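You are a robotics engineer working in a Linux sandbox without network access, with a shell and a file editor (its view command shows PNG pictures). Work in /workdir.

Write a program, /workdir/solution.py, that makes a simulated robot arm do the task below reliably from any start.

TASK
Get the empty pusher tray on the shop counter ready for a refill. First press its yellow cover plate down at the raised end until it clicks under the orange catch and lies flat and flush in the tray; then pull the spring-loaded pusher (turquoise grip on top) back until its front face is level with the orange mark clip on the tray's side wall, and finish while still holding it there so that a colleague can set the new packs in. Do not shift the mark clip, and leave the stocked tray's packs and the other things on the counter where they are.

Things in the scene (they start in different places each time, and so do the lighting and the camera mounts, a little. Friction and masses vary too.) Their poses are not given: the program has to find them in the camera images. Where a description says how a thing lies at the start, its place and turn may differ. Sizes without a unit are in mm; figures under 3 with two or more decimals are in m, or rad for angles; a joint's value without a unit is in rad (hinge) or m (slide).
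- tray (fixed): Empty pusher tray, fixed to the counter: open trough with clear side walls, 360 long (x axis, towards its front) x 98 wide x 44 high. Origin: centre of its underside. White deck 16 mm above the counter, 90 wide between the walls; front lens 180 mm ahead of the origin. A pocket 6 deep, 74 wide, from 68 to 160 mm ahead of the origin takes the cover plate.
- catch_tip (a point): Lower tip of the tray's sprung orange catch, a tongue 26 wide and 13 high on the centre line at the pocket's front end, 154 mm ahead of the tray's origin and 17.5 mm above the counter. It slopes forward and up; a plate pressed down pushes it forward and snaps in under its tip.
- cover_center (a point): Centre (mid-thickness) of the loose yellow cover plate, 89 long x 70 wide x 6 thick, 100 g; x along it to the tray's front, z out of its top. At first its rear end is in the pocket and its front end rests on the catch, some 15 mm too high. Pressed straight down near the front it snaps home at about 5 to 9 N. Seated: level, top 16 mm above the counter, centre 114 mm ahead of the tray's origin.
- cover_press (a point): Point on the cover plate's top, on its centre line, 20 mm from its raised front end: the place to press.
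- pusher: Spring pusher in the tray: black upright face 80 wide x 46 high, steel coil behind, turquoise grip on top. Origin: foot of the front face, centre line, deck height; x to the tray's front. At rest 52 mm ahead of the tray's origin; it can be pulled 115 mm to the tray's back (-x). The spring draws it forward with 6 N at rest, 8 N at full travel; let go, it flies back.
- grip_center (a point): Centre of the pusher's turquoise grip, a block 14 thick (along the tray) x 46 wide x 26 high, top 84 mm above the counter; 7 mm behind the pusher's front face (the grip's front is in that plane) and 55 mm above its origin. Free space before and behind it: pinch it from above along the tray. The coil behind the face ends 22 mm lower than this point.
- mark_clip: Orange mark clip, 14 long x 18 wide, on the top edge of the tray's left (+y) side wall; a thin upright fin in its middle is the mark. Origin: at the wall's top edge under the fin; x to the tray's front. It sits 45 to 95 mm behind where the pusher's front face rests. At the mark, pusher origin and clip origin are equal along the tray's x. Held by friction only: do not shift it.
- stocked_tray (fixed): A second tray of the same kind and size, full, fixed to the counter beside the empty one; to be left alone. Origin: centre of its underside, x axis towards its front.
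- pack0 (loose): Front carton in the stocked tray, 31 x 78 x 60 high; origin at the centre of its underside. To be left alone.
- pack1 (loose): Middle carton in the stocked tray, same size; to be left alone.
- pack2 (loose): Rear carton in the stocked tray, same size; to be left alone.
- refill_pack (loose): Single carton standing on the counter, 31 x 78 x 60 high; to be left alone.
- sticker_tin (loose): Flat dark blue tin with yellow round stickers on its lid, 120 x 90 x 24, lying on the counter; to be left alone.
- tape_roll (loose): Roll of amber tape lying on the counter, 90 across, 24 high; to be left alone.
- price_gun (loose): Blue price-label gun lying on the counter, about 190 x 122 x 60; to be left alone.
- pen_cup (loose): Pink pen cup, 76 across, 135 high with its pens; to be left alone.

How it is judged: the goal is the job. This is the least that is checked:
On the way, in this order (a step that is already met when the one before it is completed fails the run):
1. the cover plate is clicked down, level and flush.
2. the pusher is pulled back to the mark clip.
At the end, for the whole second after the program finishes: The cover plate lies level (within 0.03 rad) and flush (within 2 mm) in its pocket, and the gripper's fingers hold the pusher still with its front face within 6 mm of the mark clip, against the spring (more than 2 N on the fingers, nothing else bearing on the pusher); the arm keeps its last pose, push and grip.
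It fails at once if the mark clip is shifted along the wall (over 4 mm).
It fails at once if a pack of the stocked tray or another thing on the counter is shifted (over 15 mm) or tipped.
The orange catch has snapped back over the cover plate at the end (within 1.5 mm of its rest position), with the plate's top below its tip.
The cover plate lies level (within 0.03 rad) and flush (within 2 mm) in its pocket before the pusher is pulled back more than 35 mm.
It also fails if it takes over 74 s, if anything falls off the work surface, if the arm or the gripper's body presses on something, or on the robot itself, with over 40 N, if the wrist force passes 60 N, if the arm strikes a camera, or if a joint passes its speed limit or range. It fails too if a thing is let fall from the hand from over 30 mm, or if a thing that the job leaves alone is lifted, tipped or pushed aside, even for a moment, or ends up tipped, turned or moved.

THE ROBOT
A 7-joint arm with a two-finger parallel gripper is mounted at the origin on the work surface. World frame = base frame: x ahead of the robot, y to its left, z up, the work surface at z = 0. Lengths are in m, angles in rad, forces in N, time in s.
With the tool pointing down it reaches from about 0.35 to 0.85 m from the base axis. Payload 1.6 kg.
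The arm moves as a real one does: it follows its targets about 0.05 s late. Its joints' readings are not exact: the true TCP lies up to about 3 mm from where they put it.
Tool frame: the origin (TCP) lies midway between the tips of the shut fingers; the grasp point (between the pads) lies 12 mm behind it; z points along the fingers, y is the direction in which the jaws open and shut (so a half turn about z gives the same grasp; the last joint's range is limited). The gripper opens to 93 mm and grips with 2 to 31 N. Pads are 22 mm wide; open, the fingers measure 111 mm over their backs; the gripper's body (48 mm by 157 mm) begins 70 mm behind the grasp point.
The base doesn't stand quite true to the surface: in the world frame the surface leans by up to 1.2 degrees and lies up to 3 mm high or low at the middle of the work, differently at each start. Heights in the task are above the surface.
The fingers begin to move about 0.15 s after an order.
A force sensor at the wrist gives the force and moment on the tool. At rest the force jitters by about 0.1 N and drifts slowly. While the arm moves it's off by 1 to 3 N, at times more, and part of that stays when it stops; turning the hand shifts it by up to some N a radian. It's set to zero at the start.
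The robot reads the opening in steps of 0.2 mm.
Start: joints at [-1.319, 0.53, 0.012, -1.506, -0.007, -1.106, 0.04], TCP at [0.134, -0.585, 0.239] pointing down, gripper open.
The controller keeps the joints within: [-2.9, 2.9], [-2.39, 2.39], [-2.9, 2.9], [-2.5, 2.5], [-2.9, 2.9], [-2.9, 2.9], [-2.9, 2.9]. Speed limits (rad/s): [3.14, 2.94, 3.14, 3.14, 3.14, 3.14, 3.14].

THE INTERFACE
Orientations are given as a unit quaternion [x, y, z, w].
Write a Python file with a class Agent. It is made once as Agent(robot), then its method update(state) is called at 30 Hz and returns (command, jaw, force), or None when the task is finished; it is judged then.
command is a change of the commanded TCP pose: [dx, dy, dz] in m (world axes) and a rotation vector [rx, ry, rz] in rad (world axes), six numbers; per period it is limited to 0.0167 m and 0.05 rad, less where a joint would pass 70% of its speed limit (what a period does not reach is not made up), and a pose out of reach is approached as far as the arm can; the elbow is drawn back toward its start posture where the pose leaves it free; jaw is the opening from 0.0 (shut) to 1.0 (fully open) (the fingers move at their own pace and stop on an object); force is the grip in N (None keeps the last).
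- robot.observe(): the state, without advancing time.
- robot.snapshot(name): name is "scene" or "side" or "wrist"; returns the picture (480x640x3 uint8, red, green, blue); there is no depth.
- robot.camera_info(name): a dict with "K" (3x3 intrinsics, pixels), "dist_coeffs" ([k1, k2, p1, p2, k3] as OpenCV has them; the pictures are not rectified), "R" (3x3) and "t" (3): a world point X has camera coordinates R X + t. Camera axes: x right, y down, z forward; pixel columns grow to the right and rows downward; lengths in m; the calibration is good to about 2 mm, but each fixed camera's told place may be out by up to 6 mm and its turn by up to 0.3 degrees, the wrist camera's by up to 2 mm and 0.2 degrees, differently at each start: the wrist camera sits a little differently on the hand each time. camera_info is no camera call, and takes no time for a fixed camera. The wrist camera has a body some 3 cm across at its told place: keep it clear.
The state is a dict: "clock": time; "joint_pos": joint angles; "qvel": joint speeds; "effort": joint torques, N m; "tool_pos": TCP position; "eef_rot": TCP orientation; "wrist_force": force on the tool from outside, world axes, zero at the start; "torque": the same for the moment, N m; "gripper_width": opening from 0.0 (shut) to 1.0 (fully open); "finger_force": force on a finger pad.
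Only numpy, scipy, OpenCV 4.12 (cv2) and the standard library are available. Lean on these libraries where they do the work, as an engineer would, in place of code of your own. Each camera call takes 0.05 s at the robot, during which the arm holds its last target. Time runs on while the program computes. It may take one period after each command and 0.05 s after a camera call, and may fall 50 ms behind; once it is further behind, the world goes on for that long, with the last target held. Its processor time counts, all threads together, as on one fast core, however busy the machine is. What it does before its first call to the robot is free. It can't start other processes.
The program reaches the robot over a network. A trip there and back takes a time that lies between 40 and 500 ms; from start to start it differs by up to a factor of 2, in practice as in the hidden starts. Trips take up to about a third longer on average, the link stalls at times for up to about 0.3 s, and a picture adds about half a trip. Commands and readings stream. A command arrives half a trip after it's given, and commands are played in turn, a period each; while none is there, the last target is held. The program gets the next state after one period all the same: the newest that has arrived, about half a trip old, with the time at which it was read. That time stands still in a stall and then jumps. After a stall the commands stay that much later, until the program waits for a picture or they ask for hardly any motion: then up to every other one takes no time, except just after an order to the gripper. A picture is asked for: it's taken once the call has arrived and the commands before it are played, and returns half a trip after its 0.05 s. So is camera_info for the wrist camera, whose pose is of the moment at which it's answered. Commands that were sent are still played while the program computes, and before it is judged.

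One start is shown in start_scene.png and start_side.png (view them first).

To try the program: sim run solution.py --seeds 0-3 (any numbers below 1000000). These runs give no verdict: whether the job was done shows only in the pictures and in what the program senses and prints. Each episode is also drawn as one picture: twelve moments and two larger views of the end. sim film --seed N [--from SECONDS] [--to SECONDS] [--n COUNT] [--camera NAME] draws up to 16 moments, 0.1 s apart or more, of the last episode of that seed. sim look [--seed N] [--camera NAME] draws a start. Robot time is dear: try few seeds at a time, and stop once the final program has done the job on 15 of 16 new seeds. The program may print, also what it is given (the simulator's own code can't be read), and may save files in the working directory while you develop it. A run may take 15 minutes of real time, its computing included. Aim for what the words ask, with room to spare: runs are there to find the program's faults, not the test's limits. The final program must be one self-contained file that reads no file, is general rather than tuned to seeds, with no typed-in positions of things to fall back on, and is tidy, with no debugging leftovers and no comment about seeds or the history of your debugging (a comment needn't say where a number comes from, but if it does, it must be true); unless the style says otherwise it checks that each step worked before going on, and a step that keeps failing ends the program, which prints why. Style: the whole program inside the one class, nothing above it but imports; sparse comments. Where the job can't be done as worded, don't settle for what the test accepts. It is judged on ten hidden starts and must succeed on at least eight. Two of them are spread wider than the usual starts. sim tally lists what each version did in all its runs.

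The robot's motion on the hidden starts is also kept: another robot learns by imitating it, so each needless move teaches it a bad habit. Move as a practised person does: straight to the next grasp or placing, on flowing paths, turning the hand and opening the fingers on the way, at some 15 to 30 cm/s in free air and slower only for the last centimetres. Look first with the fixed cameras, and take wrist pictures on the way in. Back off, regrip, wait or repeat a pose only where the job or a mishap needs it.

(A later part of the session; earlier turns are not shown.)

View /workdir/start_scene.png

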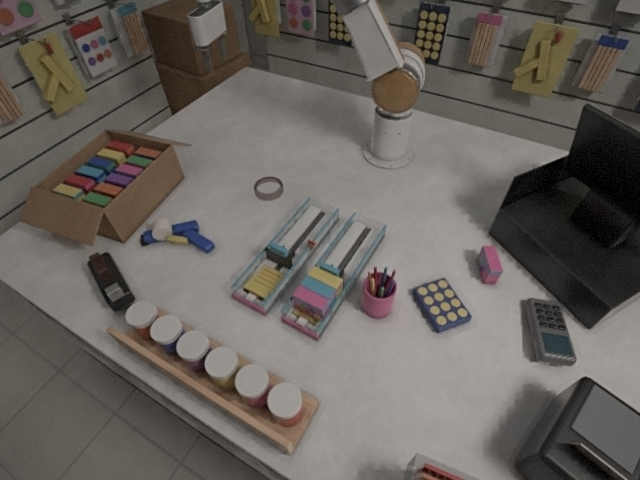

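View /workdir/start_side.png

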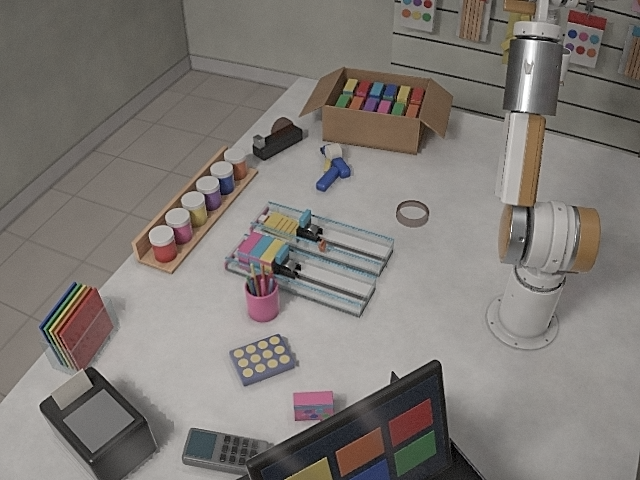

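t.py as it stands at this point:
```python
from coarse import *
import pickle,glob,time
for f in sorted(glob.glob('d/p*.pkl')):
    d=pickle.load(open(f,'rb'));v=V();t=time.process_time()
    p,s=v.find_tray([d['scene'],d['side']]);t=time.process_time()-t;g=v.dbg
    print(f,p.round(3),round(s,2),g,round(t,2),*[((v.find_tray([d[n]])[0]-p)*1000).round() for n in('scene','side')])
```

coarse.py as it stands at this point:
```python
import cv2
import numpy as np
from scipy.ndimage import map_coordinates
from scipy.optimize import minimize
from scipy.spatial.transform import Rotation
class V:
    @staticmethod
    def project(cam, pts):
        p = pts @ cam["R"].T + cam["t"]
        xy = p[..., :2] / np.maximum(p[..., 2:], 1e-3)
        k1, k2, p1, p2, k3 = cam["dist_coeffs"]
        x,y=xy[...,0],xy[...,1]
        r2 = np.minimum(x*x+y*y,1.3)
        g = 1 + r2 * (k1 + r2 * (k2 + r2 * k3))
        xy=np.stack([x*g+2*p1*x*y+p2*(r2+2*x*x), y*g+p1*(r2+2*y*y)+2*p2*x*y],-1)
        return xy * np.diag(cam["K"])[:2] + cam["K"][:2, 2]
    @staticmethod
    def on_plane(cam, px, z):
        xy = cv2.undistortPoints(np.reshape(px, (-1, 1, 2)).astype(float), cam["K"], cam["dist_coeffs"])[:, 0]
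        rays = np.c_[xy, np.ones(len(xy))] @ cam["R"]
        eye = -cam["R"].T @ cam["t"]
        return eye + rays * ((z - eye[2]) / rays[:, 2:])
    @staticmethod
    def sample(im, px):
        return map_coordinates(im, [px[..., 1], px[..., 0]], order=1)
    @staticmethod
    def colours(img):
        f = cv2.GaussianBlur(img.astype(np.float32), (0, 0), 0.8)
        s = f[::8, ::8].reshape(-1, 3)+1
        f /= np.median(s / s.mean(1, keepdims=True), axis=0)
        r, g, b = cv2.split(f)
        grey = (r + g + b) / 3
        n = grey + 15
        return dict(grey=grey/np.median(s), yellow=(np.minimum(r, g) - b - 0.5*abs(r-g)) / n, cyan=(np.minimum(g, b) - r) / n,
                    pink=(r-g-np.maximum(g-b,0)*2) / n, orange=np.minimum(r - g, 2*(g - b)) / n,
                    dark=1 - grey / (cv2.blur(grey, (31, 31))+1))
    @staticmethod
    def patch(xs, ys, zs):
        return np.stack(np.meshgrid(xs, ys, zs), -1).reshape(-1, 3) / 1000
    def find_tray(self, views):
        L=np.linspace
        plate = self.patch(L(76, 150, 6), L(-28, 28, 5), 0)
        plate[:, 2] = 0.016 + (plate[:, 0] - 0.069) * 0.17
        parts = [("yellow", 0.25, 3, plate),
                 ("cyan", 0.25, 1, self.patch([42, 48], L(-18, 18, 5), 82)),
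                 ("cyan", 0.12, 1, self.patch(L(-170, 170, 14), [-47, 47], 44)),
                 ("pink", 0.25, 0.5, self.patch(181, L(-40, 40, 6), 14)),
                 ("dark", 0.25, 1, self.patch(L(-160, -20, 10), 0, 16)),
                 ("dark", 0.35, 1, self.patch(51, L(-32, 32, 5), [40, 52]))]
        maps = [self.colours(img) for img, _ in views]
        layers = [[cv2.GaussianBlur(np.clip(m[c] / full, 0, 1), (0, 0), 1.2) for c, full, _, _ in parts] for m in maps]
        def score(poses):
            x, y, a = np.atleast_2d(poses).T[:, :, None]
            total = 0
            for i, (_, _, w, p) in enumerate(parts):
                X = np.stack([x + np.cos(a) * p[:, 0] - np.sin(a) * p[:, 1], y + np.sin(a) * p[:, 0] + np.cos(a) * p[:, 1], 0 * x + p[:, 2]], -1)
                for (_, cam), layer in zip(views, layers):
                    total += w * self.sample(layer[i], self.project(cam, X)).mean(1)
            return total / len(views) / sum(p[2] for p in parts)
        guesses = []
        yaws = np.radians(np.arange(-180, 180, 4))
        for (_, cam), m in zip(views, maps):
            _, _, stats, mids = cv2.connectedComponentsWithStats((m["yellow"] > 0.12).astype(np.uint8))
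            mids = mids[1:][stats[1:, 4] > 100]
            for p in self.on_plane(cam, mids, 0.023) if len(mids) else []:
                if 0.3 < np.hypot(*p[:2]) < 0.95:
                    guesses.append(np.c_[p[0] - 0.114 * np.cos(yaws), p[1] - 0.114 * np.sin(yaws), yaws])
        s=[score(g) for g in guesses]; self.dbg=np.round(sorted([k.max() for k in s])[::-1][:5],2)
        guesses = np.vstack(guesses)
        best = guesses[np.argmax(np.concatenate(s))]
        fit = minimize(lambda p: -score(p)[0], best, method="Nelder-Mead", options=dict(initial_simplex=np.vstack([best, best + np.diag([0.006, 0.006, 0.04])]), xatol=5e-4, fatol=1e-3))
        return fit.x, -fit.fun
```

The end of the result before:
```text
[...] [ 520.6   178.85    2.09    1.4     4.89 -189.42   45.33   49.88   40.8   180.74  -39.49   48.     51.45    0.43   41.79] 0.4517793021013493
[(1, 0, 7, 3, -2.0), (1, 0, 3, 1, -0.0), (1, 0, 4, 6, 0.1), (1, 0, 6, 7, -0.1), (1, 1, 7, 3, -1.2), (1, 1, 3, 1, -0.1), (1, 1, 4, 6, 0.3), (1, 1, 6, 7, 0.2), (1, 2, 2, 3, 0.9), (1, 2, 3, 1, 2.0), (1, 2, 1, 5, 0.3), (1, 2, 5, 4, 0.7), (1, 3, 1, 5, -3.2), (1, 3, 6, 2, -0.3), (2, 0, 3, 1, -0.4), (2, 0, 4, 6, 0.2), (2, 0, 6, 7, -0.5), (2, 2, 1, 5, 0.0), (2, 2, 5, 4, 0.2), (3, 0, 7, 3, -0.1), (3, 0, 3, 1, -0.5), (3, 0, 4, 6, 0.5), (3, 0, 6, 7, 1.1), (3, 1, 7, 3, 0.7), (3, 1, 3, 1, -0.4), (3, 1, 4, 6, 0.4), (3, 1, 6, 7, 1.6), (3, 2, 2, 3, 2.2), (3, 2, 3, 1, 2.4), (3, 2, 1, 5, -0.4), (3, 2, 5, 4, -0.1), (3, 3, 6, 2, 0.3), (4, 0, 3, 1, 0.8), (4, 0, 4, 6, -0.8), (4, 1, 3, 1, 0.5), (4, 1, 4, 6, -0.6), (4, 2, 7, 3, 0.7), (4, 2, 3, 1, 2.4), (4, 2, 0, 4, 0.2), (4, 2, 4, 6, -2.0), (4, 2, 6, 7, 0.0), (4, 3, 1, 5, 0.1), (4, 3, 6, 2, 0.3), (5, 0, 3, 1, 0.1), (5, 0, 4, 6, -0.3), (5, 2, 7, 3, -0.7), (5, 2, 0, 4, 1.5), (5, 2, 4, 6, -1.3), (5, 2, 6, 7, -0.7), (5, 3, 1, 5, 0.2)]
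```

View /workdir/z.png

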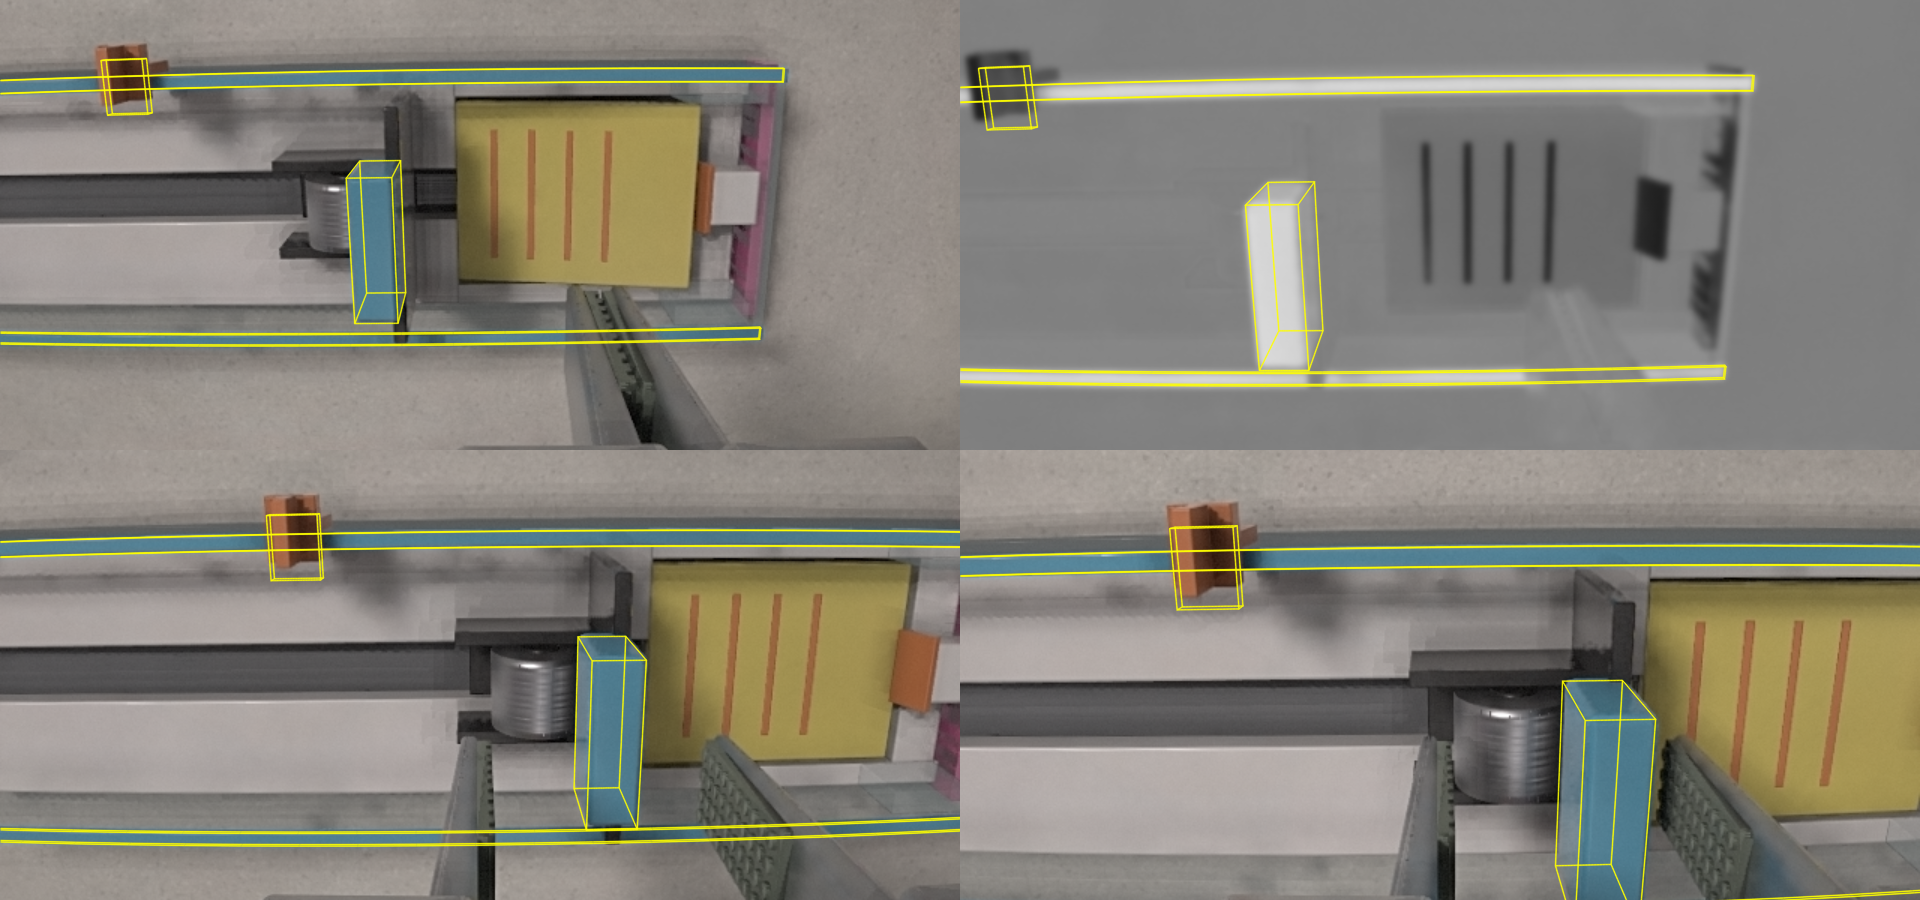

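```bash
cd /workdir; cat > solution.py <<'E'
import cv2
import numpy as np
from scipy.interpolate import BPoly, interp1d
from scipy.ndimage import map_coordinates, uniform_filter1d
from scipy.optimize import least_squares, minimize
from scipy.spatial.transform import Rotation


class Agent:
    """Clicks the cover plate down, then holds the pusher at the mark clip.

    Points on the tray are in mm in the tray's frame; world points are in m.
    The tray's pose is [x, y, z, roll, pitch, yaw].
    """

    class Failure(Exception):
        pass

    RATE = 30
    JAW_SPAN = 93
    GRIP_FORCE = 20
    ARM_GIVE = 2.5  # mm by which the arm yields to the pusher's spring
    FACE_REST = 52
    CATCH_TIP = 154
    PRESS_X = 137
    DECK_Z = 16
    PINCH_Z = 61
    # Jaws along the tray, wrist camera over the wall that carries the clip.
    HAND_IN_TRAY = Rotation.from_euler("xz", [np.pi, np.pi / 2])

    def __init__(self, robot):
        self.robot = robot
        self.state = robot.observe()
        self.pos = np.array(self.state["tool_pos"])
        self.rot = Rotation.from_quat(self.state["eef_rot"])
        self.jaw = 1.0
        self.tray = None
        self.mount = None
        self.steps = self.job()

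    def update(self, state):
        self.state = state
        try:
            return next(self.steps, None)
        except self.Failure as why:
            print(f"Stopped: {why}")
            return None

    # The job

    def job(self):
        self.mount = self.read_mount()
        self.tray = self.attempt(self.find_tray)
        yield from self.approach()
        yield from self.look()
        mark = yield from self.seat_cover()
        yield from self.pinch_grip()
        yield from self.pull_to(mark)

    def attempt(self, action):
        for _ in range(2):
            try:
                return action()
            except self.Failure as why:
                print(f"Looking again: {why}")
        return action()

    def approach(self):
        goal = self.world([115, 0, 150])
        bend = (self.pos + goal) / 2
        bend[:2] *= max(1, 0.5 / np.hypot(*bend[:2]))  # stay clear of the base
        bend[2] = max(self.pos[2], goal[2])
        # Turn the way that winds up the last joint least.
        swing = np.arctan2(goal[1], goal[0]) - np.arctan2(self.pos[1], self.pos[0])
        turn = self.turn_to_tray()
        if abs(turn[2] - swing) > np.pi:
            turn *= 1 - 2 * np.pi / np.linalg.norm(turn)
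        yield from self.glide([bend, goal], 0.28, turn=turn, opening=0)

    def seat_cover(self):
        """Presses until the catch is seen closed over the plate; returns the mark's x."""
        for force in (12, 18, 24):
            yield from self.press(force)
            yield from self.glide(self.world([[self.PRESS_X, 0, 112], [52, 0, 112]]), 0.22, opening=42)
            view, _ = yield from self.look()
            tip = self.find_catch(view)
            if abs(tip - self.CATCH_TIP) < 2.5:
                print(f"Cover seated: catch tip at {tip:.1f} mm")
                return self.find_mark(view)
            print(f"Cover not seated: catch tip at {tip:.1f} mm")
        raise self.Failure("the cover plate does not click under the catch")

    def press(self, force):
        zero = self.state["wrist_force"][2]
        self.jaw = 0.0
        path = self.world([[self.PRESS_X, 0, z] for z in (120, 90, self.DECK_Z + 0.5)])
        for command in self.glide(path, 0.2, turn=self.turn_to_tray(), gentle=0.017):
            if self.state["wrist_force"][2] - zero > force + 6:
                return
            yield command
        # The target leads the measured height by little, which bounds the force at any link delay.
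        for lead in np.linspace(0.0015, 0.0002 * force + 0.001, 4 * self.RATE):
            if self.state["wrist_force"][2] - zero > force:
                return
            drop = np.clip(self.pos[2] - self.state["tool_pos"][2] + lead, 0, 0.0003)
            yield self.command(self.pos - [0, 0, drop])

    def pinch_grip(self):
        x = self.FACE_REST - 7.5
        for retry in range(3):
            if retry:
                yield from self.look()
            path = self.world([[x, 0, 95], [x, 0, self.PINCH_Z]])
            yield from self.glide(path, 0.12, turn=self.turn_to_tray())
            self.jaw = 0.0
            if (yield from self.wait_for(self.holding)):
                return
            print("Missed the pusher's grip")
            self.jaw = 42 / self.JAW_SPAN
            yield from self.wait_for(lambda: self.state["gripper_width"] > self.jaw - 0.05)
            yield from self.glide(self.world([[x, 0, 112]]), 0.15)
        raise self.Failure("the fingers do not get hold of the pusher's grip")

    def pull_to(self, mark):
        self.pos_held = np.array(self.state["tool_pos"])
        back = self.world([-1, 0, 0]) - self.world([0, 0, 0])
        strain = (self.pos - self.state["tool_pos"]) @ back / (back @ back)
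        gap = self.FACE_REST - mark + self.ARM_GIVE - strain
        for _ in range(4):
            yield from self.glide([self.pos + gap * back], 0.1)
            view, face = yield from self.look(face=mark)
            if not self.holding():
                raise self.Failure("the pusher slipped from the fingers")
            gap = face - self.find_mark(view)
            if abs(gap) < 2:
                print(f"Holding the pusher {gap:+.1f} mm from the mark")
                return
            if abs(gap) > 15:
                break
        raise self.Failure(f"the pusher stays {gap:+.1f} mm from the mark")

    def holding(self):
        width = self.state["gripper_width"] * self.JAW_SPAN
        return 11 < width < 17 and self.state["finger_force"] > self.GRIP_FORCE / 2

    # Motion

    def command(self, pos, turn=(0, 0, 0)):
        step = np.r_[pos - self.pos, turn]
        self.pos = pos
        self.rot = Rotation.from_rotvec(turn) * self.rot
        return step, self.jaw, self.GRIP_FORCE

    def wait_for(self, condition):
        for _ in range(2 * self.RATE):
            yield self.command(self.pos)
            if condition():
                return True
        return False

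    def turn_to_tray(self):
        hand = Rotation.from_euler("xyz", self.tray[3:]) * self.HAND_IN_TRAY
        return (hand * self.rot.inv()).as_rotvec()

    def glide(self, controls, speed, turn=(0, 0, 0), opening=None, gentle=0.0):
        """Follows a Bezier curve, turning and setting the jaws on the way; the last `gentle` m are slow."""
        accel, contact_speed = 0.7, 0.022
        curve = BPoly(np.vstack([self.pos, controls])[:, None], [0, 1])(np.linspace(0, 1, 400))
        pieces = np.linalg.norm(np.diff(curve, axis=0), axis=1)
        arc = np.r_[0, np.cumsum(pieces)]
        done = arc[1:] - pieces / 2
        left = arc[-1] - done
        braking = np.minimum(2 * accel * left, contact_speed ** 2 + 2 * accel * np.maximum(left - gentle, 0))
        pace = np.minimum(speed, np.sqrt(np.minimum(2 * accel * done, braking)))
        ticks = np.r_[0, np.cumsum(pieces / pace)] * self.RATE
        shares = np.diff(np.interp(np.arange(ticks[-1] + 1), ticks, arc))
        shares = np.convolve(shares, np.hanning(7)[1:-1])
        shares /= shares.sum()
        progress = np.minimum(np.cumsum(shares), 1)
        for pos, share, part in zip(interp1d(arc / arc[-1], curve, axis=0)(progress), shares, progress):
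            if opening is not None and part > 0.15:
                self.jaw = opening / self.JAW_SPAN
            yield self.command(pos, np.multiply(turn, share))

    # Geometry and pictures

    def world(self, points, tray=None):
        tray = self.tray if tray is None else tray
        return np.divide(points, 1000) @ Rotation.from_euler("xyz", tray[3:6]).as_matrix().T + tray[:3]

    @staticmethod
    def grid(xs, ys, zs):
        return np.stack(np.meshgrid(xs, ys, zs, indexing="ij"), -1).reshape(-1, 3).astype(float)

    @staticmethod
    def project(cam, points):
        x, y, z = np.moveaxis(points @ cam["R"].T + cam["t"], -1, 0)
        x, y = x / z, y / z
        k1, k2, p1, p2, k3 = cam["dist_coeffs"]
        r2 = np.minimum(x * x + y * y, 1.3)  # far points must not fold back into the picture
        gain = 1 + r2 * (k1 + r2 * (k2 + r2 * k3)) + 2 * (p1 * y + p2 * x)
        return np.stack([x * gain + p2 * r2, y * gain + p1 * r2], -1) * np.diag(cam["K"])[:2] + cam["K"][:2, 2]

    @staticmethod
    def on_plane(cam, pixel, z):
        ray = np.r_[cv2.undistortPoints(pixel.reshape(1, 1, 2), cam["K"], cam["dist_coeffs"])[0, 0], 1] @ cam["R"]
        eye = -cam["t"] @ cam["R"]
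        return eye + ray * (z - eye[2]) / ray[2]

    @staticmethod
    def sample(layer, pixels):
        return map_coordinates(layer, [pixels[..., 1], pixels[..., 0]], order=1)

    @staticmethod
    def balanced(picture):
        """Red, green and blue, scaled so that the prevailing grey is 1 in each."""
        smooth = cv2.GaussianBlur(picture.astype(np.float32), (0, 0), 0.8)
        few = smooth[::8, ::8].reshape(-1, 3) + 1
        grey = np.median(few / few.mean(1, keepdims=True), axis=0) * np.median(few)
        return [channel / level for channel, level in zip(cv2.split(smooth), grey)]

    # Fixed cameras

    def colour_layers(self, picture):
        r, g, b = self.balanced(picture)
        light = (r + g + b) / 3 + 0.1
        return {"yellow": (np.minimum(r, g) - b - abs(r - g) / 2) / light,
                "cyan": (np.minimum(g, b) - r) / light,
                "pink": (r - g - 2 * np.maximum(g - b, 0)) / light,
                "dark": 1 - light / cv2.blur(light, (31, 31))}

    def find_tray(self):
        """Tries the empty tray's colour pattern at every heading around each yellow patch."""
        plate = self.grid(np.linspace(76, 150, 6), np.linspace(-28, 28, 5), 0)
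        plate[:, 2] = self.DECK_Z + (plate[:, 0] - 69) * 15 / 89
        parts = [  # colour, strength for a full score, weight, points
            ("yellow", 0.25, 3, plate),
            ("cyan", 0.25, 1, self.grid([42, 48], np.linspace(-18, 18, 5), 82)),
            ("cyan", 0.12, 1, self.grid(np.linspace(-170, 170, 14), [-47, 47], 44)),
            ("pink", 0.25, 0.5, self.grid(181, np.linspace(-40, 40, 6), 14)),
            ("dark", 0.22, 1, self.grid(np.linspace(-160, -20, 10), 0, 16)),
            ("dark", 0.32, 1, self.grid(51, np.linspace(-32, 32, 5), [40, 52]))]
        yaws = np.radians(np.arange(-180, 180, 4))
        terms, guesses = [], []
        for name in ("scene", "side"):
            cam, layers = self.robot.camera_info(name), self.colour_layers(self.robot.snapshot(name))
            for colour, full, weight, points in parts:
                layer = cv2.GaussianBlur(np.clip(layers[colour] / full, 0, 1), (0, 0), 1.2)
                terms.append((cam, layer, weight, points.T / 1000))
            _, _, stats, centres = cv2.connectedComponentsWithStats((layers["yellow"] > 0.12).astype(np.uint8))
            for centre in centres[1:][stats[1:, cv2.CC_STAT_AREA] > 100]:
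                x, y, _ = self.on_plane(cam, centre, 0.023)
                if 0.3 < np.hypot(x, y) < 0.9:
                    guesses.extend(np.c_[x - 0.114 * np.cos(yaws), y - 0.114 * np.sin(yaws), yaws])
        if not guesses:
            raise self.Failure("no yellow cover plate in sight")

        def score(poses):
            x, y, yaw = np.atleast_2d(poses).T[:, :, None]
            cos, sin, total = np.cos(yaw), np.sin(yaw), 0
            for cam, layer, weight, (px, py, pz) in terms:
                points = np.stack(np.broadcast_arrays(x + cos * px - sin * py, y + sin * px + cos * py, pz), -1)
                total += weight * self.sample(layer, self.project(cam, points)).mean(1)
            return total / sum(term[2] for term in terms)

        best = guesses[np.argmax(score(guesses))]
        simplex = np.vstack([best, best + np.diag([0.006, 0.006, 0.04])])
        fit = minimize(lambda pose: -score(pose)[0], best, method="Nelder-Mead",
                       options={"initial_simplex": simplex, "xatol": 5e-4, "fatol": 1e-3})
        if -fit.fun < 0.42:
            raise self.Failure("nothing in sight looks like the empty tray")
        return np.r_[fit.x[:2], 0, 0, 0, fit.x[2]]

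    # Wrist camera

    def read_mount(self):
        cam = self.robot.camera_info("wrist")
        return dict(cam, R=cam["R"] @ self.rot.as_matrix(), t=cam["t"] + cam["R"] @ self.pos)

    def look(self, face=None):
        """Refines the tray's pose from a wrist picture. `face` is the expected x of a pulled pusher."""
        for _ in range(2):
            yield self.command(self.pos)
        return self.attempt(lambda: self.fit_tray(self.wrist_view(), face))

    def wrist_view(self):
        """The camera and a tint picture: turquoise is positive, orange negative, yellow and grey near 0."""
        r, g, _ = self.balanced(self.robot.snapshot("wrist"))
        self.state = self.robot.observe()
        if np.linalg.norm(self.state["tool_pos"] - self.pos) > 0.008:
            raise self.Failure("the hand is not where it was sent")
        turn = self.mount["R"] @ Rotation.from_quat(self.state["eef_rot"]).as_matrix().T
        return dict(self.mount, R=turn, t=self.mount["t"] - turn @ self.state["tool_pos"]), g - r

    def match_outline(self, view, tray, corners, reach):
        """Rows of [point on a turquoise box's outline, pixel of the edge found near it, outward normal]."""
        cam, tint = view
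        seen = self.world(corners, tray) @ cam["R"].T + cam["t"]
        hull = corners[cv2.convexHull((seen[:, :2] / seen[:, 2:]).astype(np.float32), returnPoints=False)[:, 0]]
        points, ahead = [], []
        for a, b in zip(hull, np.roll(hull, -1, axis=0)):
            length = np.linalg.norm(b - a)
            if length > 3:
                points.append(np.linspace(a, b, int(3 * np.sqrt(length)))[1:-1])
                ahead.append(points[-1] + (b - a) / length)
        points = np.vstack(points)
        pixels = self.project(cam, self.world(points, tray))
        normals = (self.project(cam, self.world(np.vstack(ahead), tray)) - pixels)[:, ::-1] * [1, -1]
        normals /= np.linalg.norm(normals, axis=1, keepdims=True)
        offsets = np.arange(-reach - 1, reach + 1.1, 0.25)
        profile = np.maximum(self.sample(tint, pixels[:, None] + normals[:, None] * offsets[:, None]), 0)
        fall = profile[:, :-8] - profile[:, 8:]
        edges = pixels + normals * offsets[fall.argmax(1) + 4, None]
        inside = ((edges > 5) & (edges < np.subtract(tint.shape[::-1], 6))).all(1)
        return np.c_[points, edges, normals][inside & (fall.max(1) > 0.035)]

    def fit_tray(self, view, face):
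        """Fits the outlines of the walls' top rails and of the grip; returns the view and the pusher's x."""
        prior = np.r_[self.tray, self.FACE_REST if face is None else face]
        spread = np.array([0.01, 0.01, 0.004, 0.006, 0.006, 0.05, 0.01 if face is None else 30])

        def misfit(change, found, on_grip, face_x):
            pose = prior + change * spread
            points = found[:, :3] + np.outer(on_grip, [pose[6] - face_x, 0, 0])
            error = self.project(view[0], self.world(points, pose)) - found[:, 3:5]
            return np.r_[(error * found[:, 5:]).sum(1), change]

        change, pose = np.zeros(7), prior
        for reach in (28, 12, 5, 4):
            boxes = [self.grid([-180, 180], [45, 49], [43, 44]), self.grid([-180, 180], [-49, -45], [43, 44]),
                     self.grid([pose[6] - 13.7, pose[6] - 0.3], [-22.7, 22.7], [58.3, 83.7])]
            found = np.vstack([self.match_outline(view, pose, box, reach) for box in boxes])
            on_grip = found[:, 2] > 50
            fit = least_squares(misfit, change, args=(found, on_grip, pose[6]), max_nfev=15, ftol=1e-4,
                                loss="soft_l1" if reach > 5 else "cauchy", f_scale=1.5)
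            change, pose = fit.x, prior + fit.x * spread
        good = abs(fit.fun[:-7]) < 2.5
        if min(good[part].sum() for part in (on_grip, found[:, 1] > 40, found[:, 1] < -40)) < 15:
            raise self.Failure("the wrist camera does not make out the tray and its pusher")
        self.tray = pose[:6]
        return view, pose[6]

    def orange_along(self, view, xs, ys, z):
        cam, tint = view
        pixels = self.project(cam, self.world(self.grid(xs, ys, z)))
        return -np.median(self.sample(tint, pixels).reshape(len(xs), -1), axis=1)

    def find_catch(self, view):
        """The x at which the plate's yellow gives way to the catch's orange."""
        xs = np.arange(146, 172, 0.1)
        orange = self.orange_along(view, xs, np.linspace(-8, 8, 9), 17.5)
        orange -= orange[:30].mean()
        return xs[np.argmax(orange > orange.max() / 2)] if orange.max() > 0.06 else np.inf

    def find_mark(self, view):
        xs = np.arange(-75, 35, 0.1)
        orange = self.orange_along(view, xs, np.linspace(55, 59, 5), 46.5)
        orange -= np.median(orange)
        level = uniform_filter1d(orange, 140)
        clip = xs[(abs(xs - xs[level.argmax()]) < 12) & (orange > 0.4 * level.max())]
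        if level.max() < 0.06 or not 10 < np.ptp(clip) < 21:
            raise self.Failure("the mark clip is not to be seen on the tray's wall")
        return (clip[0] + clip[-1]) / 2
E
sed -i '/pos_held/d' solution.py
cat > wrap.txt <<'E'

import pickle
Base=Agent
class Agent(Base):
    def __init__(s,r):
        s.log=[];s.pics=[];s.fits=[];s.ph='go'
        class R:
            observe=staticmethod(r.observe);camera_info=staticmethod(r.camera_info)
            def snapshot(_,n):
                im=r.snapshot(n);s.pics.append((n,im));return im
        np.set_printoptions(suppress=True,precision=1,linewidth=200)
        super().__init__(R())
    def update(s,st):
        c=super().update(st);s.log.append((st,s.pos.copy(),s.jaw,s.ph))
        if c is None:
            k=int(s.pics[0][1].sum()%100000)
            print('id',k,'endF',Rotation.from_euler('xyz',s.tray[3:]).inv().apply(st['wrist_force']-s.f0),'w %.1f'%(st['gripper_width']*93),'|q|max',np.abs([l[0]['joint_pos'] for l in s.log]).max(0))
            pickle.dump((s.log,s.pics,s.fits),open('/workdir/d/r%d.pkl'%k,'wb'))
        return c
    def fit_tray(s,view,face):
        t=s.tray.copy();s.fits.append((s.pics[-1][1],view[0],t,face))
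        o=super().fit_tray(view,face)
        if face is None: s.f0=s.state['wrist_force']
        try:m=s.find_mark(view)
        except s.Failure:m=np.nan
        print('%.1f'%s.state['clock'],'fit',s.tray*1e3,'d',(s.tray-t)[:3]*1e3,'face %.1f mark %.1f catch %.1f'%(o[1],m,s.find_catch(view)),'off',(s.state['tool_pos']-s.pos)*1e3)
        return o
    def press(s,f):
        s.ph='press';yield from super().press(f);s.ph='after'
        print('%.1f'%s.state['clock'],'floor err %.1f lead %.1f'%(1e3*(s.state['tool_pos'][2]-s.world([137,0,16])[2]),1e3*(s.state['tool_pos'][2]-s.pos[2])))
E
cat solution.py wrap.txt > dev.py
cat > t.py <<'E'
import pickle,time
from solution import *
np.set_printoptions(suppress=True,precision=1,linewidth=200)
log,pics,pose=pickle.load(open('d/e.pkl','rb'))
a=Agent.__new__(Agent)
for k in range(1,8):
    a.tray=np.r_[pose[:2],0,0,0,pose[2]];t=time.process_time()
    r,g,b=a.balanced(pics[k][0]);v=(pics[k][1],g-r)
    try:
        _,f=a.fit_tray(v,-20 if k==7 else None);print(k,a.tray*1e3,f,a.find_catch(v),time.process_time()-t,end=' ');print(a.find_mark(v))
    except a.Failure as e:print(k,e)
E
python3 t.py
```

```text
1 [ 520.9  179.5    3.1    0.5    6.8 -188.9] 51.999514599955425 160.1999999999992 0.09348406199999992 -41.80000000000189
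2 [ 517.3  182.4    5.9   36.    64.2 -195.9] 52.00000087546323 167.49999999999878 0.07259258499999999 2 the mark clip is not to be seen on the tray's wall
3 [ 520.1  179.1    2.1   -3.4    7.6 -188.5] 51.9994769241099 154.6999999999995 0.08392011900000007 -43.3500000000018
4 [ 521.   179.3    1.6   -9.6    1.2 -187.5] 52.000005946080634 154.7999999999995 0.066455967 -41.05000000000193
5 [ 521.6  179.     1.9   -7.7   -5.1 -186.6] 52.000006273406555 inf 0.06345341299999996 -41.5500000000019
6 [ 514.5  182.2    4.2   22.3   -1.6 -187.4] 52.00000128251528 inf 0.055245180000000005 -32.850000000002396
7 [ 521.1  181.3    4.5   18.3   -2.9 -187.1] -23.388766198112865 inf 0.07095016799999998 -39.25000000000203
```

```bash
cd /workdir; python3 - <<'E'
s=open('solution.py').read()
s=s.replace('''            on_grip = found[:, 2] > 50
''','''            if face is not None:  # the hand hides all of the grip but its near end and its upper front edge
                x, y, z = found[:, :3].T
                found = found[(z < 50) | (y > 13) | ((x > pose[6] - 1) & (y > -8))]
            on_grip = found[:, 2] > 50
''')
s=s.replace('''        spread = np.array([0.01, 0.01, 0.004, 0.006, 0.006, 0.05, 0.01 if face is None else 30])
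''','''        if face is None:
            spread = np.array([0.01, 0.01, 0.004, 0.006, 0.006, 0.05, 0])
        else:
            spread = np.array([0, 0.002, 0.002, 0, 0, 0.005, 30])
''')
open('solution.py','w').write(s)
s=open('t.py').read()
s=s.replace("a.tray=np.r_[pose[:2],0,0,0,pose[2]];","a.tray=np.r_[pose[:2],0,0,0,pose[2]] if k<6 else np.array([521.,179.3,1.6,-9.6,1.2,-187.5])/1e3;").replace("-20 if k==7 else None","-20 if k==7 else 47 if k==6 else None")
open('t.py','w').write(s)
E
python3 t.py | tail -2; cat solution.py wrap.txt > dev.py; sim run dev.py --seeds 0-3
```

```text
6 [ 521.   179.1    2.2   -9.6    1.2 -188.5] 45.21096660362835 inf 0.048671660000000116 -41.25000000000192
7 [ 521.   179.5    2.8   -9.6    1.2 -189. ] -23.67038660948695 inf 0.04789792599999987 -39.45000000000202
seed 0: ran (14.22 s)
  peaks (forces smoothed over 0.04 s; joint_speed as a share of its limit): {'wrist_N': 14.05, 'joint_speed': 0.16}
  printed:
    5.2 fit [ 520.9  179.3    3.1   -0.3    5.6 -190.6] d [ 7.2 -2.2  3.1] face 52.0 mark -41.9 catch 159.8 off [-0.3 -1.2  0.6]
    7.3 floor err 0.3 lead 0.7
    8.9 fit [ 520.4  178.7    0.8   -6.4    3.5 -188.2] d [-0.5 -0.6 -2.3] face 52.0 mark -41.1 catch 154.7 off [-0.1 -0.6 -0.8]
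    Cover seated: catch tip at 154.7 mm
    12.0 fit [ 520.4  179.9    2.6   -6.4    3.5 -188.5] d [0.  1.2 1.7] face -42.1 mark -38.1 catch inf off [1.6 0.2 0.4]
    12.8 fit [ 520.4  179.9    2.7   -6.4    3.5 -188.5] d [ 0.  -0.   0.2] face -37.7 mark -38.4 catch inf off [1.9 0.1 0.4]
    Holding the pusher +0.7 mm from the mark
    id 62452 endF [  7.1   0.6 -10.6] w 13.9 |q|max [1.3 0.9 0.5 2.  0.3 1.1 1. ]
seed 1: ran (13.93 s)
  peaks (forces smoothed over 0.04 s; joint_speed as a share of its limit): {'wrist_N': 13.1, 'joint_speed': 0.25}
  printed:
    4.2 fit [ 538.6 -181.1   -1.2   -3.8   19.3  180.5] d [-2.4 -7.6 -1.2] face 52.0 mark 4.7 catch 159.8 off [-0.8 -1.   1. ]
    7.7 floor err -0.2 lead 2.3
    9.3 fit [ 538.9 -179.6   -3.7  -10.8   14.9  185.5] d [ 0.3  1.6 -2.5] face 52.0 mark 5.2 catch 154.5 off [-0.2 -0.2 -0.4]
    Cover seated: catch tip at 154.5 mm
    11.8 fit [ 538.9 -179.7   -1.8  -10.8   14.9  183.4] d [ 0.  -0.2  1.9] face 3.7 mark 6.7 catch inf off [2.6 0.5 1.1]
    12.5 fit [ 538.9 -179.7   -1.7  -10.8   14.9  183.2] d [0.  0.  0.2] face 7.2 mark 6.4 catch inf off [3.1 0.6 1.1]
    Holding the pusher +0.8 mm from the mark
    id 36036 endF [ 6.3 -1.1 -7.7] w 13.9 |q|max [1.3 0.9 0.5 1.8 0.4 1.1 2. ]
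seed 2: ran (13.46 s)
  peaks (forces smoothed over 0.04 s; joint_speed as a share of its limit): {'wrist_N': 16.31, 'joint_speed': 0.17}
  printed:
    4.8 fit [ 492.3   35.6   -3.4    5.2   -2.  -163.2] d [ -3.9 -10.5  -3.4] face 52.0 mark -28.1 catch 159.5 off [-0.5 -0.8  0.5]
    6.7 floor err 1.4 lead 0.9
    8.3 fit [ 491.9   35.5   -4.8    1.3   -5.  -160.1] d [-0.4 -0.2 -1.4] face 52.0 mark -27.0 catch 155.0 off [-0.1 -0.3 -0.8]
    Cover seated: catch tip at 155.0 mm
    11.3 fit [ 491.9   35.8   -2.8    1.3   -5.  -161.6] d [0.  0.4 2. ] face -27.0 mark -24.4 catch inf off [ 2.8 -0.2  1.1]
    12.0 fit [ 491.9   35.9   -2.5    1.3   -5.  -161.8] d [0.  0.  0.3] face -24.0 mark -24.9 catch inf off [ 3.2 -0.2  1.1]
    Holding the pusher +0.8 mm from the mark
    id 87836 endF [ 7.  -1.3  3. ] w 13.9 |q|max [1.3 0.8 0.5 2.1 0.3 1.1 1.3]
seed 3: ran (19.25 s)
  peaks (forces smoothed over 0.04 s; joint_speed as a share of its limit): {'wrist_N': 26.65, 'joint_speed': 0.2}
  printed:
    4.0 fit [481.5 -94.   -4.4  -2.9 -14.8  32.9] d [-0.2 -3.  -4.4] face 52.0 mark 0.4 catch 161.0 off [-0.8 -1.3  0.5]
    6.2 floor err 0.0 lead 1.7
    7.8 fit [481.9 -94.1  -5.3  -9.4 -21.2  36.9] d [ 0.5 -0.1 -0.9] face 52.0 mark 0.8 catch 157.7 off [-0.2 -0.1 -0.6]
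    Cover not seated: catch tip at 157.7 mm
    11.3 floor err 0.1 lead 2.8
    12.8 fit [481.8 -93.7  -6.3 -12.1 -20.1  37.7] d [-0.2  0.3 -1. ] face 52.0 mark 0.7 catch 158.3 off [-0.2  0.1 -0.7]
    Cover not seated: catch tip at 158.3 mm
    16.4 floor err 1.3 lead 3.2
    17.9 fit [482.  -93.8  -6.2 -13.6 -20.3  37.9] d [ 0.2 -0.1  0.1] face 52.0 mark 0.7 catch 157.2 off [-0.3  0.1 -0.8]
    Cover not seated: catch tip at 157.2 mm
    Stopped: the cover plate does not click under the catch
    id 93757 endF [-0.8  0.1  0.2] w 42.0 |q|max [1.3 0.8 0.5 1.9 0.3 1.1 1.8]
seed 0 drawn, picture: /workdir/pics/film_21_0.png
seed 1 drawn, picture: /workdir/pics/film_21_1.png
seed 2 drawn, picture: /workdir/pics/film_21_2.png
seed 3 drawn, picture: /workdir/pics/film_21_3.png
4 run
```

```bash
cd /workdir; cat > ov.py <<'E'
import pickle,sys
from solution import *
np.set_printoptions(suppress=True,precision=1,linewidth=200)
a=Agent.__new__(Agent);rows=[]
for arg in sys.argv[1:]:
    k,n=arg.split(':');im,cam,t,face=pickle.load(open(f'd/r{k}.pkl','rb'))[2][int(n)]
    a.tray=t;r,g,b=a.balanced(im);v=(cam,g-r);_,f=a.fit_tray(v,face);m=a.find_mark(v)
    S=4;o=cv2.resize(im,None,fx=S,fy=S,interpolation=cv2.INTER_CUBIC)
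    for b in [a.grid([-180,180],[45,49],[43,44]),a.grid([-180,180],[-49,-45],[43,44]),a.grid([f-14,f],[-23,23],[58,84]),a.grid([f-.01,f],[-40,40],[16,62]),a.grid([m-7,m+7],[43,61],[44,49]),a.grid([154,154.01],[-13,13],[17.5,17.51])]:
        for i in range(8):
            for j in range(i):
                if (b[i]!=b[j]).sum()==1:
                    u=a.project(cam,a.world(np.linspace(b[i],b[j],30)));cv2.polylines(o,[((u*S+(S-1)/2)*16).astype(int)],False,(0,255,0),1,cv2.LINE_AA,4)
    T=[cv2.resize(im,(533,400))]
    for p in ([m,50,46],[f-7,22,75],[155,0,18] if face is None else [f+20,47,44],[-20 if face is None else f-90,-47,44]):
        u=a.project(cam,a.world(p))*S;T.append(cv2.getRectSubPix(o,(360,400),(float(u[0]),float(u[1]))))
    rows.append(np.hstack(T))
cv2.imwrite('z.png',np.vstack(rows)[...,::-1])
E
python3 ov.py 62452:1 62452:3 93757:1 93757:3
```

View /workdir/z.png

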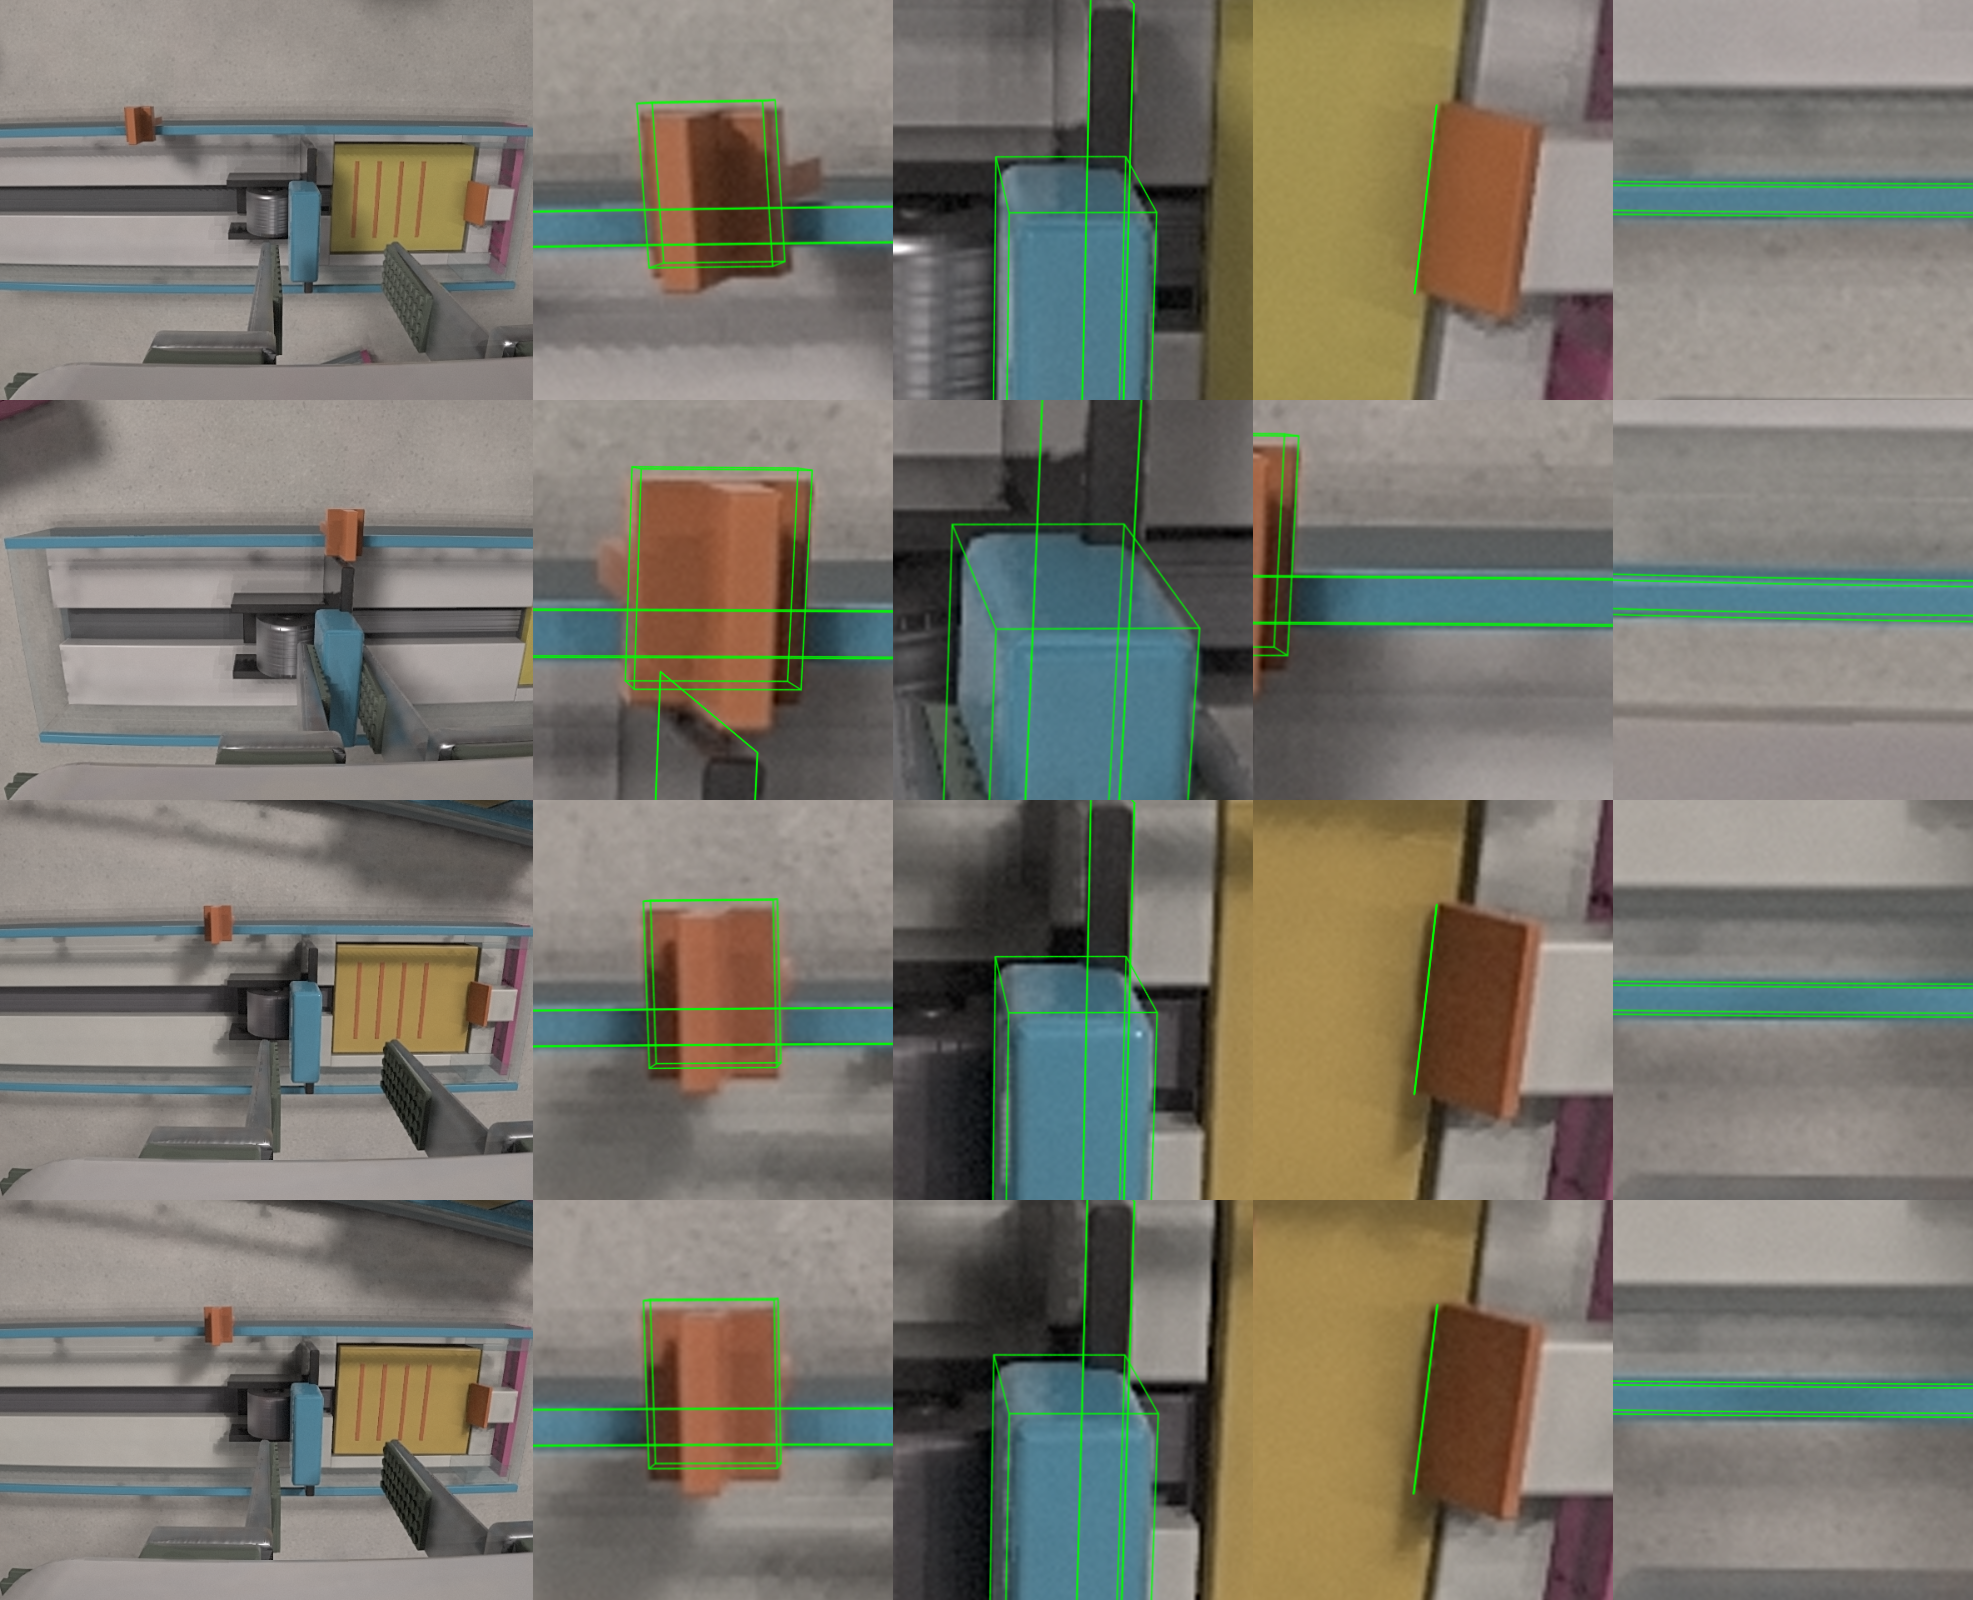

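```bash
cd /workdir; cat > cal.py <<'E'
import pickle,glob
from solution import *
np.set_printoptions(suppress=True,precision=2,linewidth=200)
a=Agent.__new__(Agent);V=[];Q=[]
for si,f in enumerate(sorted(glob.glob('d/r*.pkl'))):
    fits=pickle.load(open(f,'rb'))[2][:3]
    for n,(im,cam,t,face) in enumerate(fits):
        a.tray=t;r,g,b=a.balanced(im);_,fx=a.fit_tray((cam,g-r),face)
        if n==1: q=np.r_[a.tray*1e3,a.find_mark((cam,g-r))]
        V.append((si,n,cam,g-r,(r-g)/(r+g+.1)*2,face))
    Q.append(np.r_[q,fx])
G0=np.array([45,49,43,44,180,.6,44,49,51,7,154.]);ng=len(G0)
x=np.r_[G0,np.ravel(Q),np.zeros(6*len(V))];x0=x.copy()
def model(x,k):
    ya,yb,z0,z1,xe,e,c0,c1,cy,cw,tip=x[:ng];si=V[k][0];q=x[ng+8*si:ng+8*si+8];d=x[ng+8*len(Q)+6*k:][:6]
    f=52 if V[k][5] is None else q[7]
    return (q[:6]+d*[.4,.4,.4,1.5,1.5,1.5])/1e3,[a.grid([-xe,xe],[ya,yb],[z0,z1]),a.grid([-xe,xe],[-yb,-ya],[z0,z1]),a.grid([f-14+e,f-e],[-23+e,23-e],[58+e,84-e]),a.grid([q[6]-cw,q[6]+cw],[cy-9,cy+9],[c0,c1]),a.grid([tip,tip+8],[-10,10],[17.5,17.6])]
for r in (6,4,3):
    M=[[] for _ in V]
    for k,(si,n,cam,tint,hue,face) in enumerate(V):
        T,B=model(x,k)
        for bi,b in enumerate(B):
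            if (bi==3 and n==0) or (bi==4 and n!=1):continue
            pc=a.world(b,T)@cam['R'].T+cam['t'];h=cv2.convexHull((pc[:,:2]/pc[:,2:]).astype('f'),returnPoints=False)[:,0]
            for i,j in zip(h,np.roll(h,-1)):
                L=np.linalg.norm(b[i]-b[j])
                if L<3 or (bi==3 and L<15) or (bi==4 and max(i,j)>3):continue
                t=np.linspace(0,1,int(3*L**.5))[1:-1,None]
                P=b[i]+(b[j]-b[i])*t;u=a.project(cam,a.world(P,T));d=a.project(cam,a.world(P+(b[j]-b[i])*1e-3,T))-u
                N=np.c_[d[:,1],-d[:,0]];N/=np.linalg.norm(N,axis=1)[:,None]
                s=np.arange(-r-1,r+1.01,.25);pr=np.maximum(a.sample(tint if bi<3 else hue,u[:,None]+N[:,None]*s[:,None]),0)
                g=pr[:,:-8]-pr[:,8:];am=g.argmax(1);ok=(g.max(1)>.04)&(u[:,0]>15)&(u[:,0]<625)&(u[:,1]<410)
                if bi==2 and face is not None: ok&=(P[:,1]>13)|((P[:,0]>b[:,0].max()-.5)&(P[:,1]>-8))
                if bi==3: ok&=P[:,1]>54
                if ok.any():M[k].append((bi,i,j,t[ok],(u+N*s[am+4,None])[ok],N[ok]))
    def res(x,k):
        T,B=model(x,k);P=np.vstack([B[bi][i]*(1-t)+B[bi][j]*t for bi,i,j,t,u,N in M[k]])
        return ((a.project(V[k][2],a.world(P,T))-np.vstack([m[4] for m in M[k]]))*np.vstack([m[5] for m in M[k]])).sum(1)
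    def F(x):
        e=np.concatenate([res(x,k) for k in range(len(V))]);return np.r_[np.sign(e)*np.sqrt(np.log1p(e*e)),(x-x0)[:ng]*.3,x[ng+8*len(Q):]*1.5]
    x=least_squares(F,x,max_nfev=15).x
    print('ya,yb,z0,z1,xe,e,c0,c1,cy,cw,tip',x[:ng])
print(x[ng:ng+8*len(Q)].reshape(-1,8));print(x[ng+8*len(Q):].reshape(-1,6))
for k in range(3):
    e=np.split(res(x,k),np.cumsum([len(m[3]) for m in M[k]])[:-1]);print([(m[0],int(m[1]),int(m[2]),round(float(np.median(v)),1)) for m,v in zip(M[k],e)])
E
python3 cal.py
```

```text
ya,yb,z0,z1,xe,e,c0,c1,cy,cw,tip [ 44.85  49.31  43.66  44.8  180.02   0.84  46.66  50.84  51.09   6.83 153.93]
ya,yb,z0,z1,xe,e,c0,c1,cy,cw,tip [ 44.86  49.32  44.06  45.18 179.95   0.81  49.15  52.29  51.05   6.83 153.95]
ya,yb,z0,z1,xe,e,c0,c1,cy,cw,tip [ 44.88  49.34  44.03  45.16 180.01   0.8   49.36  52.44  51.     6.82 153.96]
[[     538.69     -179.38       -2.83        6.55       15.56      183.9         5.86        4.44]
 [     520.86      180.28        1.73       16.18        3.76     -188.99      -39.27      -41.77]
 [     492.13       36.76       -3.97       22.95       -2.29     -161.67      -25.58      -26.4 ]
 [     481.89      -93.12       -5.73        8.2       -18.94       35.95        0.86 46890147.48]]
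[[-0.35 -3.27  1.45  0.22 -0.57 -1.03]
 [ 0.23  1.92 -1.68 -0.02  0.38  0.72]
 [ 0.12  1.35  0.23 -0.2   0.18  0.31]
 [-0.27 -0.76  1.24 -0.13 -0.42 -0.3 ]
 [-0.17 -0.8  -1.07  0.31  0.37  0.06]
 [ 0.44  1.56 -0.17 -0.18  0.05  0.24]
 [-0.17 -0.39  0.76  0.   -0.51 -0.41]
 [ 0.15 -0.13 -1.07  0.13  0.33  0.23]
 [ 0.01  0.52  0.3  -0.13  0.18  0.18]
 [-0.82 -1.05  0.82  0.09 -0.64 -0.86]
 [ 0.65 -0.17  0.32 -0.07  0.19  0.16]
 [ 0.18  1.22 -1.14 -0.02  0.45  0.7 ]]
[(0, 7, 5, 0.1), (0, 5, 1, -0.0), (0, 2, 6, 0.2), (1, 7, 5, -0.1), (1, 5, 1, -0.3), (1, 2, 6, 0.0), (2, 4, 5, -0.3), (2, 5, 1, 0.2), (2, 1, 3, -0.5), (2, 3, 2, -0.0), (2, 2, 6, -0.2), (2, 6, 4, -0.7)]
[(0, 5, 1, -0.0), (0, 2, 6, -0.0), (1, 7, 5, 0.9), (1, 5, 1, 0.2), (1, 2, 6, -0.0), (2, 7, 5, -0.2), (2, 5, 1, 0.6), (2, 1, 0, -0.2), (2, 0, 2, 0.3), (2, 2, 6, -0.7), (2, 6, 7, 0.0), (3, 1, 3, -0.5), (3, 6, 4, -0.0), (4, 0, 2, 0.3)]
[(0, 5, 1, -0.3), (0, 2, 6, -0.3), (1, 5, 1, -0.6), (1, 2, 6, -0.1), (2, 7, 5, -0.4), (2, 0, 2, -1.5), (2, 2, 6, -0.5), (2, 6, 7, 0.3), (3, 7, 5, -0.0), (3, 0, 2, 0.2)]
```

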